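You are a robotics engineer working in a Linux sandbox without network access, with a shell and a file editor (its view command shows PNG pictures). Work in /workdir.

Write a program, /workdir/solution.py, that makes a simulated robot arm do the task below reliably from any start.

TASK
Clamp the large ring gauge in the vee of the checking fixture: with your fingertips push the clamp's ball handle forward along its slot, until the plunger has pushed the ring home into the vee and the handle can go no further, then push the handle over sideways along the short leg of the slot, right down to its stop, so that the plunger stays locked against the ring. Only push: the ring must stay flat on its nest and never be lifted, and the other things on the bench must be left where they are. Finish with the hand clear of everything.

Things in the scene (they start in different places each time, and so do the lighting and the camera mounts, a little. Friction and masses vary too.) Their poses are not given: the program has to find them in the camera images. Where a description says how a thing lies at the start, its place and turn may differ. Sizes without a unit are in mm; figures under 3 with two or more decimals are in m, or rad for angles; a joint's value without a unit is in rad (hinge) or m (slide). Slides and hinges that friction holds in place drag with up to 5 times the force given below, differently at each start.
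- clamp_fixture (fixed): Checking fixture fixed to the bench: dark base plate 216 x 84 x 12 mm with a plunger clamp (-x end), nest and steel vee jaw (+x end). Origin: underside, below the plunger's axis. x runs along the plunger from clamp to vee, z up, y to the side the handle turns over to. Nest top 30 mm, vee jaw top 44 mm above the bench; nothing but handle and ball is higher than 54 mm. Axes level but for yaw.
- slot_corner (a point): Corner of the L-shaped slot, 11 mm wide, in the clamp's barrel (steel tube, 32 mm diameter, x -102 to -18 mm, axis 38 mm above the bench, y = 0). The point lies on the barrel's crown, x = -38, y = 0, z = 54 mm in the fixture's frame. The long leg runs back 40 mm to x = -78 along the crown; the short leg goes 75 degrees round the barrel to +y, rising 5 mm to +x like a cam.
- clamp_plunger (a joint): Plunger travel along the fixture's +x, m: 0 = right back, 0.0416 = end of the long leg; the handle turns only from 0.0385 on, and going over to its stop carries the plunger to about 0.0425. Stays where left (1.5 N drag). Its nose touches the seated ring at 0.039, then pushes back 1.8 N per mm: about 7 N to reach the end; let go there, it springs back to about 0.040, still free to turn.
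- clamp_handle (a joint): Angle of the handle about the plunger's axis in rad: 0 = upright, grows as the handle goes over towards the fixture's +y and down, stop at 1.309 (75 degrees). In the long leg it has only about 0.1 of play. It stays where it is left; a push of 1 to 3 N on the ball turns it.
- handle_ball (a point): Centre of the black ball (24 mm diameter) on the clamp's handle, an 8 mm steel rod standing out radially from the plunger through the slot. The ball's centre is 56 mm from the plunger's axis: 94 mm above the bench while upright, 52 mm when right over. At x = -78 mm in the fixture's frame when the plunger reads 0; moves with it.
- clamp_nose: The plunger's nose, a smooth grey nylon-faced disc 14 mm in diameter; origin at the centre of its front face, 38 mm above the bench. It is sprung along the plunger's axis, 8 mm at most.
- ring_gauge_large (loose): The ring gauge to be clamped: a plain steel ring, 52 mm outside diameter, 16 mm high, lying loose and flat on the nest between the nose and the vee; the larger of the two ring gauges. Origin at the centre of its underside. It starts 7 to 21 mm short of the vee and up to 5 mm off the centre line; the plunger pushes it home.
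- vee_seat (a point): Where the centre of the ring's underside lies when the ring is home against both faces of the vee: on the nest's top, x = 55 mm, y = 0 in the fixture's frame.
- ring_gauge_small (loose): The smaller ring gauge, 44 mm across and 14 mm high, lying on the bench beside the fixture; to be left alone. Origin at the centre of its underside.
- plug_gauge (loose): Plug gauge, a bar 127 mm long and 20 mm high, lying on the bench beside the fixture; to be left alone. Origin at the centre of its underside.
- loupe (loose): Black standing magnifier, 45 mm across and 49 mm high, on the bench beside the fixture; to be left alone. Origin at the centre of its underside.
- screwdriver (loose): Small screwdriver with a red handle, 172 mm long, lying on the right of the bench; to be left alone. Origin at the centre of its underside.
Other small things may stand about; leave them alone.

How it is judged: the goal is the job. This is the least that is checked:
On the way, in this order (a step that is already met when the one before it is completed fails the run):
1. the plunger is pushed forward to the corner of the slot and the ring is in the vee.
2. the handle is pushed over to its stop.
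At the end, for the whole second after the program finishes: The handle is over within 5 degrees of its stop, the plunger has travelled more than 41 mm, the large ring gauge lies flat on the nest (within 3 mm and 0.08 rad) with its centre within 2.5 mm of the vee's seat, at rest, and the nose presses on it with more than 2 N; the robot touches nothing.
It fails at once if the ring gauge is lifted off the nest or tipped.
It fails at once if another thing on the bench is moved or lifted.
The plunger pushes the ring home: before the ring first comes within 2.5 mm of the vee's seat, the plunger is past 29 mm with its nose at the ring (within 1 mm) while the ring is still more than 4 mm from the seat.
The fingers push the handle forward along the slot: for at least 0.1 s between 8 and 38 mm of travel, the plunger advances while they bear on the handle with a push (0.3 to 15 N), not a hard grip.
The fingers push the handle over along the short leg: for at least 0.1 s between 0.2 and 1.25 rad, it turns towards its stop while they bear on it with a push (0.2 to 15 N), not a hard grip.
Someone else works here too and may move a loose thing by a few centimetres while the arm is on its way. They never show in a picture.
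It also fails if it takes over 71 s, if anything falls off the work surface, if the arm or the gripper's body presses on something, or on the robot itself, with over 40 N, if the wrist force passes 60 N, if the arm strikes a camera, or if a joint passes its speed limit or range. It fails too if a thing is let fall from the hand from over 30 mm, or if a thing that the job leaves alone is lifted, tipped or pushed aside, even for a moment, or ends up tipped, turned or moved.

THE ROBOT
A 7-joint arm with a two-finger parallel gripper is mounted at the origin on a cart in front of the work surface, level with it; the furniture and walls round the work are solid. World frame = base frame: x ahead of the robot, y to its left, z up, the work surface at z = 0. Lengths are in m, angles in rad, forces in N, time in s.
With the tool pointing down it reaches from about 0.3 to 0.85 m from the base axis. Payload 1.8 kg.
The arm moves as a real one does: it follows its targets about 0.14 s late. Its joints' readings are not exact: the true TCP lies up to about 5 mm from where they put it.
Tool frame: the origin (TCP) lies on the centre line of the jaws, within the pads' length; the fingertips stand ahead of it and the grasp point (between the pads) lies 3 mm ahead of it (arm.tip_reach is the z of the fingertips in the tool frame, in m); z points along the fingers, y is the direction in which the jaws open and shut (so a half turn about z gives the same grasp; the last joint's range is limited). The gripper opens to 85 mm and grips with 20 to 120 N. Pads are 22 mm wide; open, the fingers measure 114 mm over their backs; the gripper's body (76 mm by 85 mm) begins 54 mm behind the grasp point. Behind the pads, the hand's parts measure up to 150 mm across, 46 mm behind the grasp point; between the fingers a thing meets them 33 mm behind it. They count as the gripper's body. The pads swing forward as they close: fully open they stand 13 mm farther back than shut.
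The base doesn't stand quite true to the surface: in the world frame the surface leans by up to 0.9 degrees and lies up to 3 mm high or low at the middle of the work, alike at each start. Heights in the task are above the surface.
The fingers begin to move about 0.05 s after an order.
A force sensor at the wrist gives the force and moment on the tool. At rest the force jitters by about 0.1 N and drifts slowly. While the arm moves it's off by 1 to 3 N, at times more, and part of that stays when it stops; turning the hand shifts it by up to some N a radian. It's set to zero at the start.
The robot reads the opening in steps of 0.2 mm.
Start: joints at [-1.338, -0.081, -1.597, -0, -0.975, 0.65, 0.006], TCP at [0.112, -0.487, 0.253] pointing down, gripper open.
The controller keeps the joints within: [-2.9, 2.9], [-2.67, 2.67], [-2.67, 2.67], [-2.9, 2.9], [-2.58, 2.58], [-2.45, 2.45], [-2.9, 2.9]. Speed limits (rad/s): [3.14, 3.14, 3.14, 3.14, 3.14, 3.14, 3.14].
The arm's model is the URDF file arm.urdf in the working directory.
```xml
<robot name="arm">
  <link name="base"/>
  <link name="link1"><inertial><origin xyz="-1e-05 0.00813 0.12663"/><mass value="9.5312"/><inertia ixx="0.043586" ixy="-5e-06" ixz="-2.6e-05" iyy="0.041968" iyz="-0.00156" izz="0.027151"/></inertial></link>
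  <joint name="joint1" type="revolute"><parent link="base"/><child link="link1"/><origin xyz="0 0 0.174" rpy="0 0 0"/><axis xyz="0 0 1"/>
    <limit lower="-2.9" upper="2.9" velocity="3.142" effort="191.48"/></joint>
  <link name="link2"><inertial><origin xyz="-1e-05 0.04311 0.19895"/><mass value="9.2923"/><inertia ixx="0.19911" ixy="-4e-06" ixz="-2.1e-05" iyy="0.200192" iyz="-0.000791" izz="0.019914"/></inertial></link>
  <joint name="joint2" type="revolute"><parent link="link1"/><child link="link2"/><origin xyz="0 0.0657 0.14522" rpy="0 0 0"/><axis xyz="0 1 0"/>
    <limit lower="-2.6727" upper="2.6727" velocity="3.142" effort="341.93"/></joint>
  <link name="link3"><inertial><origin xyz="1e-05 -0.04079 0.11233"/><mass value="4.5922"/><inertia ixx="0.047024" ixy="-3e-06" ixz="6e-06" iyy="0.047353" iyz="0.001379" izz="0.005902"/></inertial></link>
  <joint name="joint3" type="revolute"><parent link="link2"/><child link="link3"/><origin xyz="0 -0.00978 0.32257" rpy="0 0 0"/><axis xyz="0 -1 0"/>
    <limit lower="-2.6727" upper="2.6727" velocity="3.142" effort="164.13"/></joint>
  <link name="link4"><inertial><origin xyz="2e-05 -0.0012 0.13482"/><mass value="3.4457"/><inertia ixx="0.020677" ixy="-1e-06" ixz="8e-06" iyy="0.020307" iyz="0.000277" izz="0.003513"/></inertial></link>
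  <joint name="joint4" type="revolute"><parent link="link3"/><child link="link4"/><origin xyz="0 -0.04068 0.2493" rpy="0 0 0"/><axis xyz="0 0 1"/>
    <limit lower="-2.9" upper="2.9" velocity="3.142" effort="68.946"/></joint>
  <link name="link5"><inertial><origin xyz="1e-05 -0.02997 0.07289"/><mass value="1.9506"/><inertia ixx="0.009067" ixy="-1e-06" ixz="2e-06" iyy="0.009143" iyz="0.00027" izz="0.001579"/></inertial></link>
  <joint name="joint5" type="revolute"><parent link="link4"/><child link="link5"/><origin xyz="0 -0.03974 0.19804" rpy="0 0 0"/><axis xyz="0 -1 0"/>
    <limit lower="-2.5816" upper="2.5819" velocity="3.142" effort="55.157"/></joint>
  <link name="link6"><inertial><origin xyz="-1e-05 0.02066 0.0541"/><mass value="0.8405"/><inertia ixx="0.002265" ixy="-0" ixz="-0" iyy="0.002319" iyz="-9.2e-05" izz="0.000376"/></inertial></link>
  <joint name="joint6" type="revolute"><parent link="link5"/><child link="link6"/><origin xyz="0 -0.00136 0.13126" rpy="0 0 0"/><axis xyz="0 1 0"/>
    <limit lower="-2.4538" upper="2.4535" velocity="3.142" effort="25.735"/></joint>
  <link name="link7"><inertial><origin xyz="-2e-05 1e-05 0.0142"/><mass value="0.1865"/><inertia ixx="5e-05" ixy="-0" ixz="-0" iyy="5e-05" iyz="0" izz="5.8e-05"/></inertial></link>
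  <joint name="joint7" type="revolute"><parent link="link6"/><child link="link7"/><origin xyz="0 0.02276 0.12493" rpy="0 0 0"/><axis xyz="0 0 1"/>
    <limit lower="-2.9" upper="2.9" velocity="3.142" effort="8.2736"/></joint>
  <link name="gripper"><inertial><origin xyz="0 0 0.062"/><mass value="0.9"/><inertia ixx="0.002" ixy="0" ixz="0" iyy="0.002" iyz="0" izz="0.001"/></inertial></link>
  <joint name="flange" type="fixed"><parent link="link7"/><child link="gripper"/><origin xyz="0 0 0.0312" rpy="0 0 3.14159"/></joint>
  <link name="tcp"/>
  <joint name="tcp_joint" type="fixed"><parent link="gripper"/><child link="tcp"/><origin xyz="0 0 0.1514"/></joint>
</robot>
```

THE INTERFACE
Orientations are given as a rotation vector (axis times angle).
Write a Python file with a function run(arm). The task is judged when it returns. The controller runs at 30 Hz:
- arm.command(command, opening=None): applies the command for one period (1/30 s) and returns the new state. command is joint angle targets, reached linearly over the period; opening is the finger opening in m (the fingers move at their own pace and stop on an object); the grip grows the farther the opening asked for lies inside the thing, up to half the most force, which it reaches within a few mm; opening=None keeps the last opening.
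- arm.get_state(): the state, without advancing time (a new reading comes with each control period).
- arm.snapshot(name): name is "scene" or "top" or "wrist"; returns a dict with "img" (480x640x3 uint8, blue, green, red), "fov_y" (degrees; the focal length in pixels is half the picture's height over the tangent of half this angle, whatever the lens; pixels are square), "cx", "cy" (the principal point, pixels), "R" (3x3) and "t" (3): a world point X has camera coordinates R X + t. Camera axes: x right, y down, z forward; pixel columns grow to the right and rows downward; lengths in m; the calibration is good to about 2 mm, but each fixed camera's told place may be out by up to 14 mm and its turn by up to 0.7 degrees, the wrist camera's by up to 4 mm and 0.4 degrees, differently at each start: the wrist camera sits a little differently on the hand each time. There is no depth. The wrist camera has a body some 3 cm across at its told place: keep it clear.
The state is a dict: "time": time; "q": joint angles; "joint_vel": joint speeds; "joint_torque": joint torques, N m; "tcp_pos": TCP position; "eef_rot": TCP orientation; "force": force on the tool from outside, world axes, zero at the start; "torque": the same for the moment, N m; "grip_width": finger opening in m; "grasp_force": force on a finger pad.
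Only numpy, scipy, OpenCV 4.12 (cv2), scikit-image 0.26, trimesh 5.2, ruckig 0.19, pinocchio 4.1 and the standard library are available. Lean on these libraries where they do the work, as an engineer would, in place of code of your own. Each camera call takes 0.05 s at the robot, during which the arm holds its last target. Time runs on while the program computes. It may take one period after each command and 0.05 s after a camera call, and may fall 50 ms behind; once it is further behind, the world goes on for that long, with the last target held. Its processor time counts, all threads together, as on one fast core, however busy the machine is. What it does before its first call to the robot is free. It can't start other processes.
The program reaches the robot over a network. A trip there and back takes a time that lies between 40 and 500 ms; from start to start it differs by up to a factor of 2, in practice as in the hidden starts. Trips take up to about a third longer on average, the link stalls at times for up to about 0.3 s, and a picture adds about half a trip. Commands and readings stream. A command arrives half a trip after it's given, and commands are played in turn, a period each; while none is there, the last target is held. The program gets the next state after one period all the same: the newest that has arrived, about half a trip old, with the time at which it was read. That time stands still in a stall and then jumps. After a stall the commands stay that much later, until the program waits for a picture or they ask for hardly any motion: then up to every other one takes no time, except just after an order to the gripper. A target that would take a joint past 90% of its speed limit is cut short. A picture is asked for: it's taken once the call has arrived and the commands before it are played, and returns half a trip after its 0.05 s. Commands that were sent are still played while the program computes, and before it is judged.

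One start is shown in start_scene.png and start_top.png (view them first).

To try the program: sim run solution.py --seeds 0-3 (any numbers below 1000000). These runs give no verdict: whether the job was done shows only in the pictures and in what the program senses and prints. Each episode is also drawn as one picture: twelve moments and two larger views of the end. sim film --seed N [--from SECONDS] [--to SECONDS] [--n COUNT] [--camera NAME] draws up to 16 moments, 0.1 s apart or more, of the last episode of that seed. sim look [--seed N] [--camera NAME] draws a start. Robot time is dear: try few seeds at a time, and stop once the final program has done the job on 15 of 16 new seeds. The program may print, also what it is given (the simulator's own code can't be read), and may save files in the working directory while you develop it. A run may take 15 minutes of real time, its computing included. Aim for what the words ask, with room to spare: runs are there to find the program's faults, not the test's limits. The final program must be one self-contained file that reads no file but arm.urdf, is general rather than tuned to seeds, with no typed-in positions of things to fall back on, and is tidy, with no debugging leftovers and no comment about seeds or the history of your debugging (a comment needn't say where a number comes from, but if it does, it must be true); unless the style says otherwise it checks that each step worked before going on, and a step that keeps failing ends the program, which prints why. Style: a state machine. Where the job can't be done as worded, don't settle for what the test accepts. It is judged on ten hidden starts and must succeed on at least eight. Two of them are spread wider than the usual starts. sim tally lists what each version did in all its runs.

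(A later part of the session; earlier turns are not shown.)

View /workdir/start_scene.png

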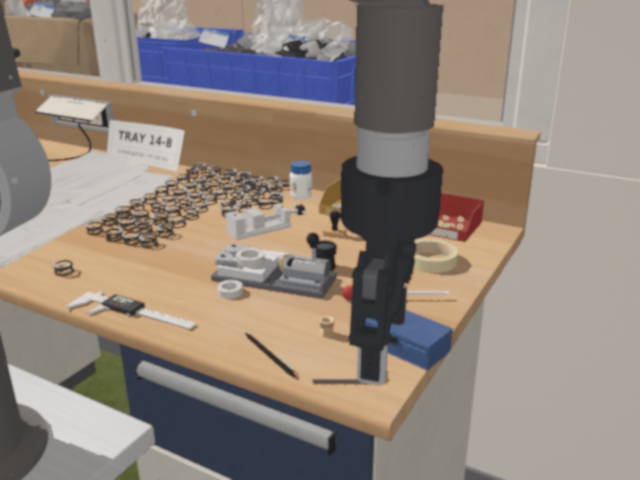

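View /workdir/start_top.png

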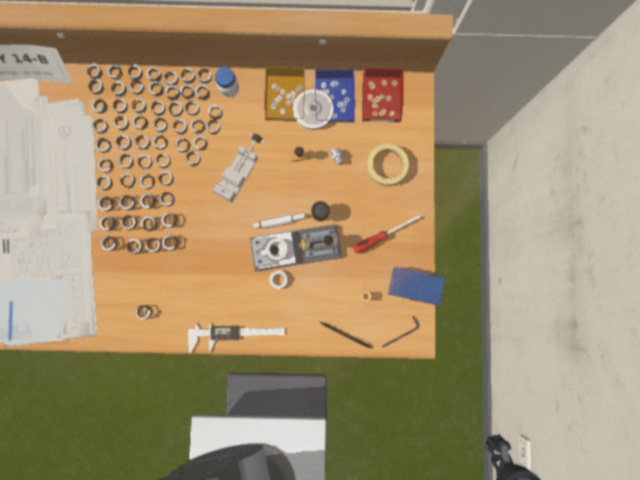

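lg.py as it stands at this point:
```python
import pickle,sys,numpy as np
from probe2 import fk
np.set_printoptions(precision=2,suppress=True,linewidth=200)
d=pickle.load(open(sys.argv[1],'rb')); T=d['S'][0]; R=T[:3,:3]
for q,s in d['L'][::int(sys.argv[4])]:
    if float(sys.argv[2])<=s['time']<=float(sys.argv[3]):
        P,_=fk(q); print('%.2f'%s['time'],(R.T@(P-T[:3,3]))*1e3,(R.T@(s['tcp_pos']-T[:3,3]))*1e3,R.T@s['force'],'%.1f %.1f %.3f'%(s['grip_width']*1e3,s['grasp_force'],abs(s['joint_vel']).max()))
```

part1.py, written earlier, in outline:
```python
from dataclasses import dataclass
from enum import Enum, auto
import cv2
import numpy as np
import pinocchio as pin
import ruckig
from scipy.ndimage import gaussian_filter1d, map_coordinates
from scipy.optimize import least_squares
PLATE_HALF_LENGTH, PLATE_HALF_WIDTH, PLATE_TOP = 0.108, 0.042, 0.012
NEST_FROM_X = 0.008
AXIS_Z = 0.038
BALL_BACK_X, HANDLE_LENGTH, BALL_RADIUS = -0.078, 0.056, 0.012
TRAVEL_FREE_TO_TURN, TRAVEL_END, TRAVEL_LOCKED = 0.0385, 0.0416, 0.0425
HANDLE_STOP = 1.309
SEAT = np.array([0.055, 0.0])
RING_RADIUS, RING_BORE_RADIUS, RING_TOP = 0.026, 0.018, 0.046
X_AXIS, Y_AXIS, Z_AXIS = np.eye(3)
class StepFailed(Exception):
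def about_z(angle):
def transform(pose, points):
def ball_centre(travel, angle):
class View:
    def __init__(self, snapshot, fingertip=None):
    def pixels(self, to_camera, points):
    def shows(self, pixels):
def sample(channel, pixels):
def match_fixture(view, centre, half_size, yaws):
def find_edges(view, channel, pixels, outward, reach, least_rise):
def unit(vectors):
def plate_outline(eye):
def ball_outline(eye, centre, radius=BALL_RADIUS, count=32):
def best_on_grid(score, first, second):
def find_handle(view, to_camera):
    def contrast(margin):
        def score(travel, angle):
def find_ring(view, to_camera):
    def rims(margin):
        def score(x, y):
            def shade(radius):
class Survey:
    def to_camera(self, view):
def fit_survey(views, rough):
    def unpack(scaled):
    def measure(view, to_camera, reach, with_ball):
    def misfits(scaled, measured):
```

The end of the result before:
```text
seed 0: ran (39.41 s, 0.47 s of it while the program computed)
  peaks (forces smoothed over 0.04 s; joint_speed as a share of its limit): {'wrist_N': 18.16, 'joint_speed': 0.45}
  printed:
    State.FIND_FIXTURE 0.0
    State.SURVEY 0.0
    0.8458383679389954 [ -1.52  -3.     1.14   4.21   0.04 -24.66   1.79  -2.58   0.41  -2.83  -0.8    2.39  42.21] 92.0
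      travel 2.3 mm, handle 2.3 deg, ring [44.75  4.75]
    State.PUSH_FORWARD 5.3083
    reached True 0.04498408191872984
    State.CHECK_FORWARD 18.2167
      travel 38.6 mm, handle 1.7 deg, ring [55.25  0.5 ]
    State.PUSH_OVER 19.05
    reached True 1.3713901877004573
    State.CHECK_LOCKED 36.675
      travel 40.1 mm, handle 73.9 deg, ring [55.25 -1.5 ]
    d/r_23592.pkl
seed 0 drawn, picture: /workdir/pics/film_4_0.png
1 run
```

```bash
cd /workdir; python lg.py d/r_23592.pkl 14 17.5 4;echo; python lg.py d/r_23592.pkl 21 37 6; python -c "
import pickle,cv2,numpy as np
d=pickle.load(open('d/r_23592.pkl','rb'))
I=[p[1]['img'] for p in d['P'][1:]]
cv2.imwrite('m.png',np.vstack([np.hstack(I[:2]),np.hstack(I[2:4])]))"
```

View /workdir/m.png

```text
14.05 [-60.62   2.24 105.96] [-62.36   3.54 105.3 ] [-18.87   1.84  -4.07] -0.0 3.4 0.006
14.18 [-60.35   2.24 105.96] [-62.16   3.55 105.3 ] [-19.16   1.55  -3.96] -0.0 3.5 0.004
14.32 [-60.08   2.24 105.96] [-61.96   3.54 105.31] [-19.44   1.72  -3.9 ] -0.0 3.6 0.004
14.45 [-59.82   2.24 105.96] [-61.8    3.55 105.31] [-19.88   1.57  -3.94] 0.0 3.8 0.005
14.57 [-59.55   2.24 105.96] [-61.66   3.56 105.31] [-20.28   1.38  -3.73] 0.0 4.0 0.004
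14.72 [-59.28   2.24 105.96] [-61.55   3.57 105.31] [-20.92   1.25  -3.78] 0.0 4.3 0.003
14.84 [-59.02   2.24 105.96] [-61.46   3.57 105.33] [-21.52   1.24  -3.88] 0.0 4.6 0.003
14.98 [-58.75   2.24 105.96] [-61.38   3.58 105.33] [-22.03   1.23  -3.81] 0.0 4.9 0.004
15.11 [-58.48   2.24 105.96] [-61.29   3.59 105.32] [-22.5    1.01  -3.81] 0.0 5.2 0.006
15.24 [-58.22   2.24 105.96] [-61.21   3.59 105.33] [-23.14   0.88  -3.56] 0.0 5.5 0.005
15.38 [-57.95   2.24 105.96] [-61.14   3.6  105.34] [-23.93   0.82  -3.56] 0.0 5.8 0.005
15.52 [-57.68   2.24 105.96] [-61.05   3.6  105.35] [-24.87   0.84  -3.41] 0.0 6.1 0.003
15.65 [-57.42   2.24 105.96] [-60.98   3.6  105.35] [-25.37   0.43  -3.38] 0.0 6.5 0.005
15.78 [-57.15   2.24 105.96] [-60.91   3.62 105.35] [-25.77   0.38  -3.3 ] 0.0 6.8 0.004
15.92 [-56.88   2.24 105.96] [-60.84   3.63 105.36] [-26.6    0.47  -3.26] 0.0 7.1 0.004
16.04 [-56.62   2.24 105.96] [-60.78   3.65 105.35] [-27.26   0.3   -3.11] 0.0 7.4 0.007
16.18 [-56.35   2.24 105.96] [-60.7    3.65 105.36] [-27.92   0.35  -3.01] 0.0 7.8 0.004
16.32 [-56.08   2.24 105.96] [-60.64   3.65 105.37] [-28.49   0.37  -2.96] 0.0 8.1 0.005
16.40 [-56.08   2.24 105.96] [-60.59   3.66 105.37] [-29.07   0.28  -2.91] 0.0 8.3 0.006
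16.58 [-56.79   2.24 105.96] [-60.51   3.66 105.38] [-29.78   0.01  -2.69] 0.0 8.8 0.003
16.71 [-58.52   2.24 105.96] [-60.5    3.67 105.37] [-29.89  -0.1   -2.62] 0.0 8.9 0.001
16.85 [-61.02   2.24 105.96] [-60.49   3.67 105.39] [-29.92   0.12  -2.65] 0.0 8.9 0.003
16.98 [-63.51   2.24 105.96] [-60.48   3.67 105.38] [-29.88  -0.17  -2.56] 0.0 8.9 0.025
17.12 [-65.24   2.24 105.96] [-60.74   3.57 105.35] [-26.28   0.74  -2.63] 0.0 7.1 0.037
17.24 [-65.95   2.24 105.96] [-61.23   3.43 105.29] [-20.52   2.05  -3.28] -0.0 4.2 0.038
17.38 [-66.02   2.24 105.97] [-61.66   3.31 105.25] [-16.2    2.97  -3.63] -0.0 2.0 0.025

21.10 [-39.38 -24.76 147.  ] [-39.81 -24.86 147.1 ] [-11.99   0.89   0.1 ] 0.0 0.0 0.002
21.31 [-39.38 -24.76 147.  ] [-39.82 -24.86 147.08] [-12.11   0.87  -0.18] 0.0 0.0 0.002
21.51 [-39.38 -24.76 147.  ] [-39.47 -25.   147.1 ] [-11.89   0.81  -0.14] 0.0 0.0 0.006
21.71 [-39.38 -24.76 145.47] [-39.39 -24.99 147.11] [-11.92   0.77  -0.26] 0.0 0.0 0.001
21.91 [-39.38 -24.76 137.6 ] [-39.37 -24.98 147.11] [-11.9    0.75   0.05] 0.0 0.0 0.004
22.11 [-39.38 -24.76 125.89] [-38.97 -26.43 145.25] [-12.14   0.7    0.26] 0.0 0.0 0.073
22.31 [-39.38 -24.76 116.97] [-39.25 -25.48 133.68] [-11.81   0.81  -0.07] 0.0 0.0 0.085
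22.50 [-39.38 -24.76 114.62] [-39.25 -24.72 122.04] [-12.1    0.84  -0.04] 0.0 0.0 0.056
22.69 [-39.38 -24.76 114.61] [-39.3  -24.58 115.8 ] [-12.18   0.8   -0.15] 0.0 0.0 0.021
22.91 [-39.38 -24.76 114.61] [-39.19 -24.96 114.97] [-11.8    0.92   0.  ] 0.0 0.0 0.002
23.10 [-39.38 -24.76 114.61] [-39.22 -24.87 114.83] [-11.93   0.8   -0.02] 0.0 0.0 0.003
23.31 [-39.38 -24.69 114.63] [-39.23 -24.81 114.78] [-11.88   0.83  -0.03] 0.0 0.0 0.002
23.51 [-39.38 -22.99 115.14] [-39.24 -24.8  114.72] [-11.94   0.8    0.12] 0.0 0.0 0.004
23.70 [-39.38 -20.62 115.75] [-39.37 -24.32 114.05] [-12.24   0.82   0.33] 0.0 0.0 0.019
23.90 [-39.31 -18.22 116.26] [-39.59 -22.38 112.94] [-11.83   0.7   -0.32] 0.0 0.0 0.052
24.11 [-39.18 -15.8  116.67] [-39.06 -21.06 115.63] [-11.97  -0.71  -0.66] -0.0 0.5 0.045
24.31 [-39.05 -13.36 116.97] [-38.86 -18.91 116.7 ] [-12.46  -2.23  -1.17] -0.0 1.1 0.036
24.50 [-38.93 -10.92 117.17] [-38.87 -15.57 116.98] [-12.25  -1.88  -1.05] -0.0 1.1 0.034
24.71 [-38.8   -8.46 117.26] [-38.85 -12.62 117.13] [-12.14  -1.8   -1.24] -0.0 1.0 0.033
24.91 [-38.67  -6.01 117.25] [-38.82 -10.03 117.31] [-12.14  -1.73  -0.91] -0.0 1.0 0.031
25.11 [-38.55  -3.56 117.14] [-38.75  -7.51 117.35] [-12.32  -2.11  -1.17] -0.0 1.0 0.033
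25.30 [-38.42  -1.11 116.91] [-38.67  -5.13 117.3 ] [-12.63  -2.15  -0.42] -0.0 1.0 0.033
25.50 [-38.29   1.32 116.59] [-38.57  -2.66 117.15] [-12.56  -2.12  -0.32] -0.0 1.0 0.030
25.71 [-38.17   3.74 116.16] [-38.47  -0.12 116.87] [-13.05  -1.86  -0.09] -0.0 0.9 0.032
25.91 [-38.04   6.13 115.63] [-38.35   2.31 116.5 ] [-12.99  -2.     0.11] -0.0 0.9 0.033
26.11 [-37.91   8.5  114.99] [-38.23   4.74 116.01] [-13.1   -2.31   0.62] -0.0 1.0 0.033
26.31 [-37.79  10.84 114.25] [-38.12   7.11 115.43] [-13.31  -2.08   0.02] -0.0 0.9 0.031
26.50 [-37.66  13.15 113.42] [-37.97   9.44 114.82] [-12.99  -1.38   1.31] -0.0 1.4 0.031
26.71 [-37.53  15.42 112.48] [-37.91  11.69 114.05] [-13.56  -1.91   0.87] -0.0 1.5 0.034
26.90 [-37.4   17.65 111.45] [-37.84  13.86 113.2 ] [-14.06  -1.9    1.18] -0.0 1.5 0.034
26.92 [-37.28  19.83 110.33] [-37.83  14.06 113.11] [-13.78  -1.97   1.14] -0.0 1.5 0.033
27.31 [-37.15  21.96 109.11] [-37.67  17.02 111.78] [-14.45  -1.96   1.18] -0.0 1.5 0.006
27.51 [-37.02  24.04 107.8 ] [-37.6   18.66 110.96] [-14.32  -2.     1.65] -0.0 1.5 0.034
27.70 [-36.9   26.06 106.41] [-37.52  20.7  109.86] [-15.25  -1.92   1.17] -0.0 1.5 0.034
27.91 [-36.77  28.02 104.93] [-37.27  22.95 108.53] [-15.72  -2.17   1.18] -0.0 1.5 0.033
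28.11 [-36.64  29.91 103.37] [-37.07  24.91 107.25] [-15.61  -1.92   1.23] -0.0 1.5 0.032
28.30 [-36.52  31.73 101.72] [-36.95  26.8  105.89] [-15.49  -1.75   1.42] -0.0 1.5 0.033
28.42 [-36.39  33.48 100.  ] [-36.68  27.95 105.03] [-15.69  -1.66   1.71] -0.0 1.5 0.034
28.71 [-36.26  35.16  98.21] [-36.52  30.62 102.75] [-15.49  -2.09   1.45] -0.0 1.5 0.031
28.91 [-36.14  36.76  96.35] [-36.4   32.15 101.33] [-15.64  -1.87   1.72] -0.0 1.6 0.026
29.11 [-36.01  38.27  94.42] [-36.07  33.78  99.73] [-14.85  -1.8    2.02] -0.0 1.6 0.033
29.31 [-35.9   39.49  92.74] [-35.98  35.45  97.92] [-14.84  -1.56   1.8 ] -0.0 1.4 0.030
29.50 [-35.85  40.02  91.96] [-35.94  36.86  96.14] [-14.97  -2.11   2.56] -0.0 2.0 0.028
29.71 [-35.83  40.27  91.59] [-35.81  38.52  94.07] [-14.41  -2.74   1.31] -0.0 1.5 0.023
29.91 [-35.81  40.49  91.25] [-35.74  39.67  92.52] [-14.16  -3.17   0.84] -0.0 1.3 0.017
30.10 [-35.79  40.72  90.91] [-35.53  40.69  91.67] [-13.4   -2.37   1.71] -0.0 1.5 0.021
30.15 [-35.78  40.83  90.73] [-35.52  40.8   91.52] [-13.41  -2.53   1.48] -0.0 1.5 0.011
30.51 [-35.76  41.01  90.45] [-35.51  41.54  90.82] [-12.51  -2.16   0.93] -0.0 1.2 0.011
30.71 [-35.74  41.22  90.1 ] [-35.53  41.65  90.56] [-12.35  -1.87   1.23] -0.0 1.1 0.006
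30.90 [-35.72  41.44  89.75] [-35.52  41.73  90.23] [-12.43  -1.46   2.06] -0.0 1.4 0.013
31.10 [-35.7   41.65  89.4 ] [-35.45  41.89  89.88] [-12.81  -1.2    1.97] -0.0 1.1 0.010
31.31 [-35.67  41.86  89.05] [-35.47  42.02  89.53] [-12.27  -1.11   1.75] -0.0 1.1 0.003
31.50 [-35.65  42.06  88.69] [-35.51  42.14  89.23] [-12.16  -0.5    2.54] -0.0 1.4 0.009
31.71 [-35.63  42.27  88.34] [-35.55  42.28  88.87] [-12.01  -0.14   2.26] -0.0 1.2 0.004
31.90 [-35.61  42.47  87.98] [-35.56  42.42  88.53] [-11.85  -0.     2.07] -0.0 1.1 0.005
32.10 [-35.59  42.67  87.63] [-35.57  42.57  88.18] [-11.68   0.13   2.25] -0.0 1.1 0.006
32.31 [-35.57  42.86  87.27] [-35.58  42.74  87.81] [-11.62   0.03   2.28] -0.0 1.1 0.005
32.51 [-35.55  43.06  86.91] [-35.57  42.87  87.48] [-11.48   0.53   2.49] -0.0 1.1 0.003
32.71 [-35.53  43.25  86.54] [-35.56  42.9   87.32] [-11.7    0.71   4.46] -0.0 2.1 0.003
32.91 [-35.51  43.44  86.18] [-35.54  42.95  87.12] [-11.95   0.95   5.19] -0.0 2.3 0.006
33.11 [-35.5   43.62  85.82] [-35.51  42.97  87.01] [-12.11   1.17   6.87] -0.0 2.9 0.004
33.31 [-35.5   43.81  85.45] [-35.5   43.01  86.89] [-12.06   1.11   8.2 ] -0.0 3.6 0.002
33.51 [-35.5   43.99  85.08] [-35.49  43.03  86.77] [-12.12   1.37   9.29] -0.0 4.0 0.003
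33.70 [-35.5   44.16  84.72] [-35.47  43.08  86.66] [-12.22   1.23  11.18] -0.0 5.0 0.017
33.91 [-35.5   44.34  84.35] [-35.46  43.1   86.54] [-12.44   1.26  11.5 ] -0.0 5.0 0.003
34.11 [-35.5   44.51  83.98] [-35.45  43.14  86.42] [-12.45   1.78  13.6 ] -0.0 6.0 0.006
34.31 [-35.5   44.68  83.6 ] [-35.45  43.17  86.31] [-12.58   1.82  13.3 ] -0.0 5.7 0.005
34.51 [-35.5   44.85  83.23] [-35.43  43.21  86.19] [-12.84   1.72  16.08] -0.0 7.1 0.005
34.70 [-35.5   45.01  82.86] [-35.41  43.22  86.1 ] [-12.71   1.94  17.22] -0.0 7.5 0.004
34.90 [-35.52  44.77  83.31] [-35.41  43.26  85.98] [-13.06   2.13  17.56] -0.0 7.6 0.003
35.11 [-35.61  43.5   85.63] [-35.41  43.27  85.94] [-12.74   2.    18.85] -0.0 8.4 0.004
35.30 [-35.74  41.63  89.04] [-35.41  43.27  85.94] [-12.91   2.3   18.19] -0.0 7.9 0.004
35.50 [-35.83  40.37  91.37] [-35.4   43.21  86.2 ] [-13.02   1.61  14.92] -0.0 6.5 0.025
35.71 [-35.84  40.12  91.82] [-35.29  42.9   87.36] [-13.13   1.     2.36] 0.0 1.1 0.017
35.91 [-35.84  40.13  94.79] [-34.37  40.39  90.73] [-12.08   0.39   0.09] 0.0 0.0 0.038
36.11 [-35.85  40.2  110.11] [-35.35  40.11  92.41] [-12.05   0.73   0.05] 0.0 0.0 0.020
36.30 [-35.85  40.29 132.13] [-36.54  41.93  97.  ] [-12.27   0.98  -1.03] 0.0 0.0 0.094
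36.51 [-35.85  40.34 145.26] [-35.99  40.   119.37] [-11.97   0.01  -0.12] 0.0 0.0 0.135
36.70 [-35.86  40.39 147.01] [-35.81  39.53 138.69] [-12.1    0.87   0.43] 0.0 0.0 0.089
36.91 [-38.72  52.57 150.75] [-35.98  40.14 146.24] [-11.78   0.38   0.03] 0.0 0.0 0.015
```

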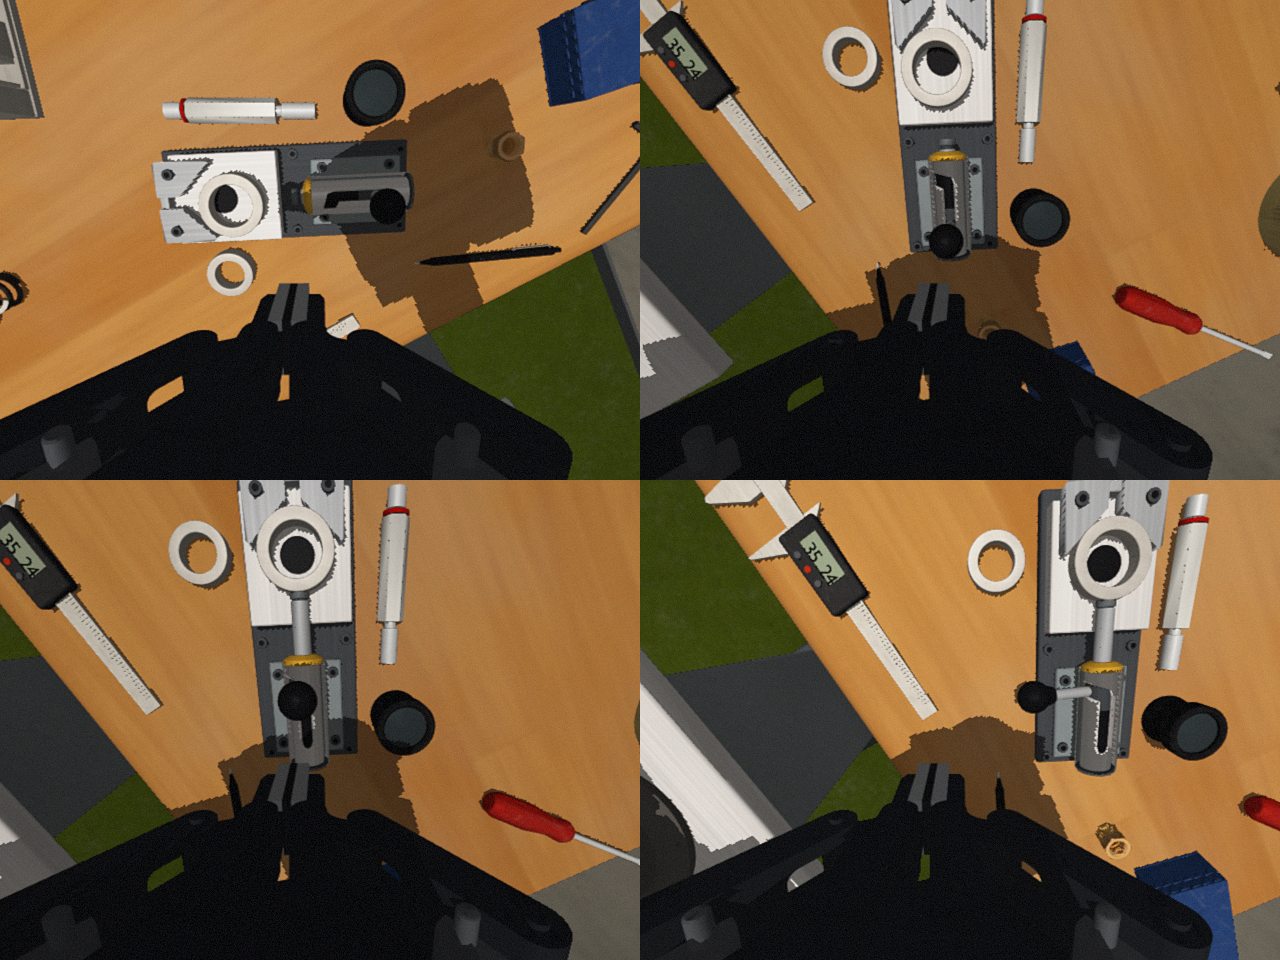

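```bash
cd /workdir; cat > t3.py <<'E'
from part1 import *
import pickle
d=pickle.load(open('d/r_23592.pkl','rb')); S=Survey(pin.SE3(d['S'][0]),pin.SE3(d['S'][1]))
V=[View(p[1]) for p in d['P'][1:]]
d2=pickle.load(open('d/p2_60.pkl','rb')); W=[View(p[0]) for p in d2['pics']]
out=[]
for v,z in ((W[3],.012),(W[3],.054),(W[4],.054),(V[2],.054),(V[3],.048),(W[3],.030),(V[2],.030)):
    xs=np.arange(-.12,.12,1/6000); ys=np.arange(.02,-.02,-1/6000) if z>.02 else np.arange(-.02,-.05,-1/6000)
    G=np.dstack([*np.meshgrid(xs,ys),np.full((len(ys),len(xs)),z)])
    im=cv2.remap(v.image,v.pixels(S.to_camera(v),G).astype(np.float32),None,cv2.INTER_CUBIC).clip(0,255)
    im=(255*(im/255)**.6).astype(np.uint8)
    for x in (-108,-102,-38,-32.5,-18,55,108): cv2.line(im,(int((x+120)*6),0),(int((x+120)*6),400),(0,255,0),1)
    out.append(im)
cv2.imwrite('m.png',np.vstack(out))
E
python t3.py
```

View /workdir/m.png

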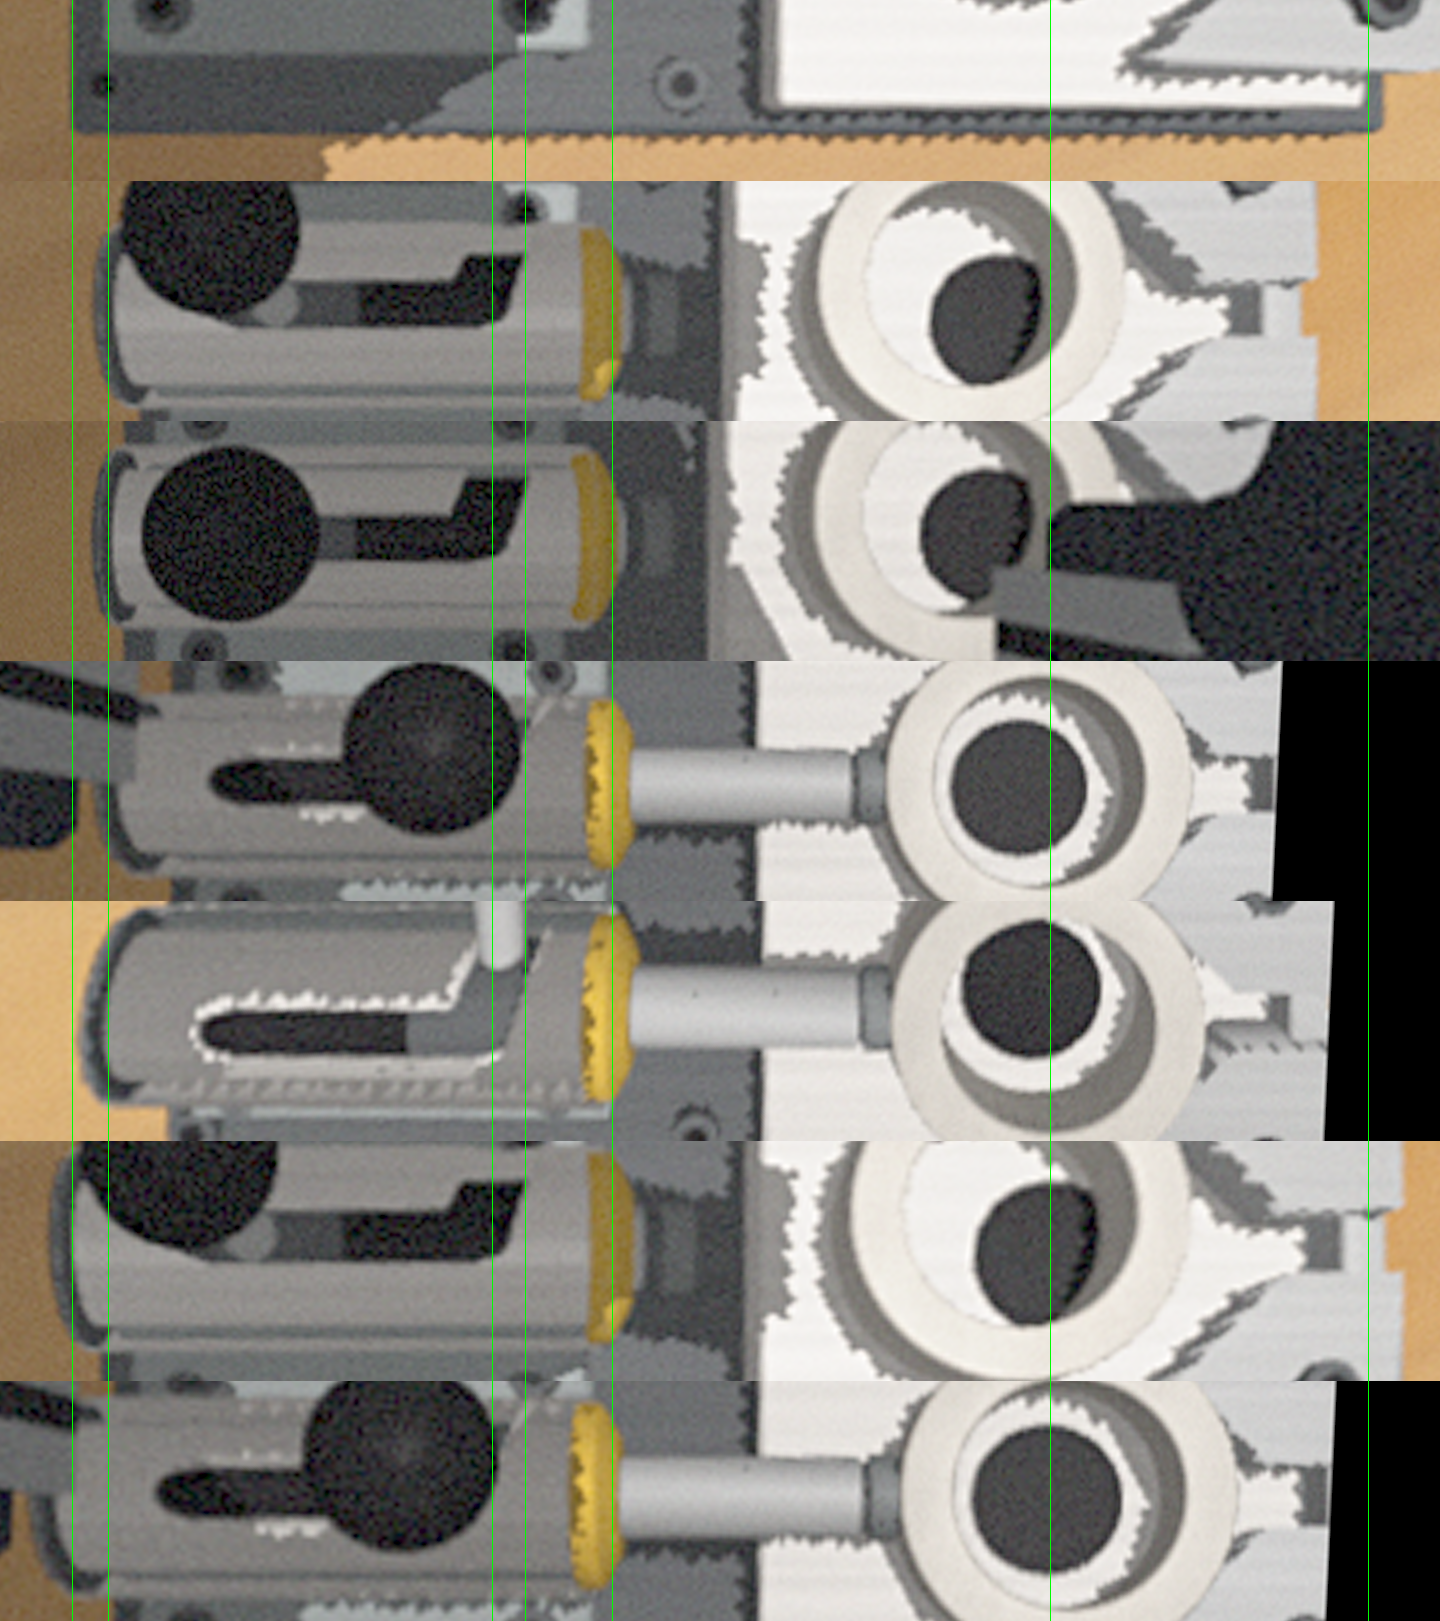

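```bash
cd /workdir; cat > t4.py <<'E'
from part1 import *
import pickle
p=pickle.load(open('d/probe.pkl','rb'))['wrist']; v=View(p)
cv2.imwrite('m.png',cv2.resize(p['img'],None,fx=2,fy=2))
def line(v,a,b,ch,r=6):
    a=np.array(a,float);b=np.array(b,float); P=np.linspace(a,b,120); n=unit(b-a)[::-1]*[1,-1]
    best=None
    for sg in (1,-1):
        e,g=find_edges(v,ch,P,np.tile(sg*n,(120,1)),r,2)
        if best is None or g.sum()>len(best): best=e[g]
    def res(k):
        x=(best-v.centre)/v.focal; x=x*(1+k[0]*(x**2).sum(1,keepdims=True))*v.focal; x-=x.mean(0)
        return x@np.linalg.svd(x)[2][1]
    s=least_squares(res,[0.],loss='soft_l1',f_scale=.3); print(len(best),res([0]).std(),s.x,res(s.x).std())
line(v,(140,3),(635,150),v.image[...,1]-v.image[...,0],10)
E
python t4.py
```

View /workdir/m.png

```text
80 3.943294410015348 [-0.09731749] 1.9590700093849491
```

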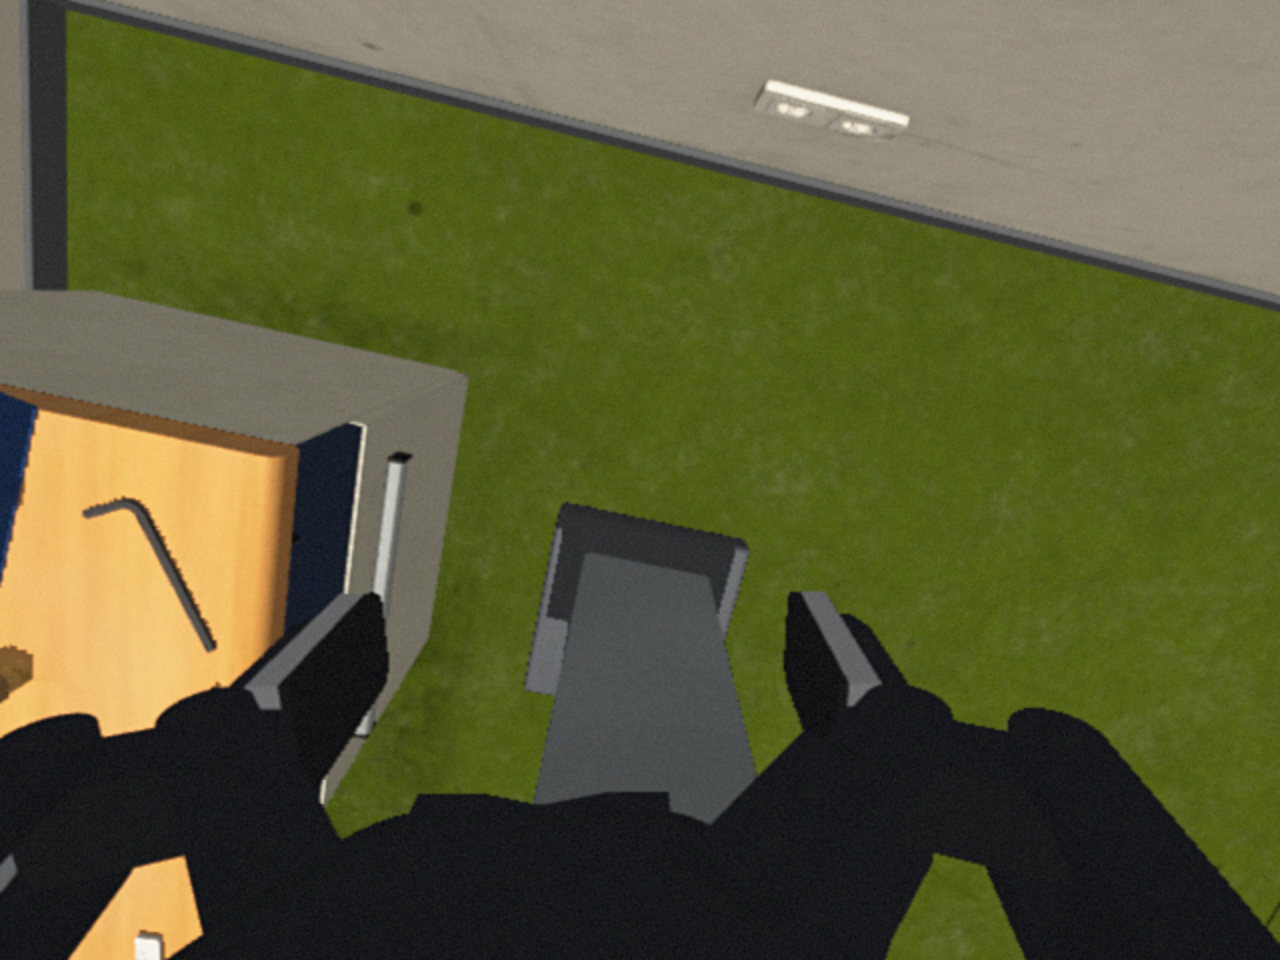

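```bash
cd /workdir; sed -i 's/^line(v,(140.*/line(v,(50,10),(630,153),v.image[...,1]-v.image[...,0],5)/' t4.py; python t4.py
cat > t5.py <<'E'
# free pose per view, shared shape: plate ends, nest hole, ring
from part1 import *
import pickle
np.set_printoptions(precision=2,suppress=True,linewidth=200)
d=pickle.load(open('d/r_23592.pkl','rb')); S=Survey(pin.SE3(d['S'][0]),pin.SE3(d['S'][1]))
V=[View(p[1]) for p in d['P'][1:]]
d2=pickle.load(open('d/p2_60.pkl','rb')); W=[View(p[0]) for p in d2['pics']]
for v in V+W:
    T=S.to_camera(v); eye=T.inverse().translation; o=[]
    for name,a,b,n in (('rear-',(-.108,-.04),(-.108,-.03),(-1,0)),('rear+',(-.108,.04),(-.108,.03),(-1,0)),('front-',(.108,-.041),(.108,-.038),(1,0)),('L0',(-.1,.042),(-.07,.042),(0,1)),('R0',(-.1,-.042),(-.07,-.042),(0,-1)),('L1',(-.03,.042),(0,.042),(0,1)),('R1',(-.03,-.042),(0,-.042),(0,-1)),('R2',(.07,-.042),(.1,-.042),(0,-1))):
        P=np.linspace(a,b,20); n=np.r_[n,0]; z=0 if (eye-np.r_[a,0])@n>0 else .012
        P=np.c_[P,np.full(20,z)]; off=np.arange(-.005,.005,.0001)
        pr=sample(v.warmth,v.pixels(T,P[:,None]+off[:,None]*n)).clip(0,55).mean(0)
        g=gaussian_filter1d(pr,4,order=1); o.append('%s %.1f'%(name,off[g.argmax()]*1e3))
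    print(eye*1e3,o)
E
python t5.py
```

```text
120 0.12061759083509292 [-0.00019665] 0.1204282459009658
[-33.65 -37.36 317.2 ] ['rear- 0.0', 'rear+ -0.1', 'front- 2.0', 'L0 0.3', 'R0 0.2', 'L1 0.0', 'R1 0.1', 'R2 0.0']
[-12.92 -11.2  316.86] ['rear- 0.1', 'rear+ -0.1', 'front- -3.7', 'L0 -0.2', 'R0 -0.2', 'L1 0.0', 'R1 -0.1', 'R2 0.0']
[  3.23 -14.44 293.  ] ['rear- 0.3', 'rear+ 0.4', 'front- -2.7', 'L0 -0.1', 'R0 0.1', 'L1 0.0', 'R1 0.0', 'R2 0.1']
[ 14.09 105.19 294.06] ['rear- -0.8', 'rear+ -0.9', 'front- -0.8', 'L0 -1.4', 'R0 0.2', 'L1 -1.7', 'R1 0.7', 'R2 4.4']
[ 29.16 -19.88 339.99] ['rear- 0.3', 'rear+ 0.3', 'front- 1.2', 'L0 0.2', 'R0 -0.1', 'L1 0.2', 'R1 -0.4', 'R2 -0.3']
[ 19.28 -19.77 270.22] ['rear- 0.5', 'rear+ 0.3', 'front- 1.6', 'L0 0.0', 'R0 0.4', 'L1 0.1', 'R1 0.2', 'R2 0.3']
[-40.57 -17.03 259.95] ['rear- -0.2', 'rear+ -0.3', 'front- -5.0', 'L0 -0.3', 'R0 0.2', 'L1 -0.1', 'R1 0.4', 'R2 1.5']
[-35.21 -44.11 279.98] ['rear- 0.3', 'rear+ 0.4', 'front- 2.2', 'L0 0.1', 'R0 0.3', 'L1 0.0', 'R1 0.2', 'R2 0.2']
[-50.2    7.66 279.82] ['rear- 0.7', 'rear+ 0.6', 'front- 1.7', 'L0 0.3', 'R0 0.0', 'L1 0.0', 'R1 0.2', 'R2 0.2']
```

```bash
cd /workdir; cat > t6.py <<'E'
from part1 import *
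import pickle
np.set_printoptions(precision=2,suppress=True,linewidth=200)
d=pickle.load(open('d/r_23592.pkl','rb')); S=Survey(pin.SE3(d['S'][0]),pin.SE3(d['S'][1]))
V=[View(p[1]) for p in d['P'][1:]]
d2=pickle.load(open('d/p2_60.pkl','rb')); W=[View(p[0]) for p in d2['pics']]
A=V+W
front=[1,0,0,0,0,0,0,1,0]
def meas(v,T,fr):
    eye=T.inverse().translation; P,N=plate_outline(eye)
    if fr:
        P=np.r_[P,np.c_[np.full(10,.108),np.linspace(-.041,-.037,10),np.full(10,.012)]];N=np.r_[N,np.tile(X_AXIS,(10,1))]
    px=v.pixels(T,P); al=v.pixels(T,P+.001*np.cross(N,Z_AXIS))-px; o=unit(al[:,::-1]*[1,-1]); o*=np.sign(((v.pixels(T,P+.001*N)-px)*o).sum(1,keepdims=True))
    e,g=find_edges(v,v.warmth,px,o,4,8); g&=px[:,1]<272
    return P[g],e[g],o[g]
M=[meas(v,S.to_camera(v),f) for v,f in zip(A,front)]
def Ts(x): return [S.to_camera(v)*pin.SE3(pin.exp3(x[:3]*.01+x[6+6*i:9+6*i]*.001),x[3:6]*.005+x[9+6*i:12+6*i]*.0005) for i,v in enumerate(A)]
def res(x):
    r=np.concatenate([((v.pixels(T,P)-e)*o).sum(1) for v,T,(P,e,o) in zip(A,Ts(x),M)])
    return np.r_[np.sign(r)*np.sqrt(np.log1p((r/.4)**2)),x]
x=least_squares(res,np.zeros(6+54)).x; print(x[:3]*10,x[3:6]*5)
out=[]
for v,T in zip(A,Ts(x)):
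    try: print(find_handle(v,T)*1e3,find_ring(v,T)*1e3)
    except StepFailed: print('-')
T=Ts(x)
for i,z in ((7,.012),(7,.054),(8,.054),(3,.054),(2,.030)):
    v=A[i]
    xs=np.arange(-.12,.12,1/6000); ys=np.arange(.02,-.02,-1/6000) if z>.02 else np.arange(-.02,-.05,-1/6000)
    G=np.dstack([*np.meshgrid(xs,ys),np.full((len(ys),len(xs)),z)])
    im=cv2.remap(v.image,v.pixels(T[i],G).astype(np.float32),None,cv2.INTER_CUBIC).clip(0,255)
    im=(255*(im/255)**.6).astype(np.uint8)
    for xx in (-108,-102,-83.5,-43.5,-38,-32.5,-18,55,108): cv2.line(im,(int((xx+120)*6),0),(int((xx+120)*6),400),(0,255,0),1)
    out.append(im)
cv2.imwrite('m.png',np.vstack(out))
E
python t6.py
```

View /workdir/m.png

```text
[  6.85 -15.24  -0.52] [ 0.25 -0.22  2.43]
[ 3.69 50.  ] [44.   4.5]
[ 3.69 45.  ] [44.75  4.75]
[40.31 40.  ] [55.25  1.  ]
[  40.44 1340.  ] [55.25  0.5 ]
[ 3.69 45.  ] [44.75  5.  ]
-
[ 4. 55.] [44.75  5.5 ]
[ 3.38 55.  ] [44.    4.75]
[ 4. 45.] [44.  5.]
```

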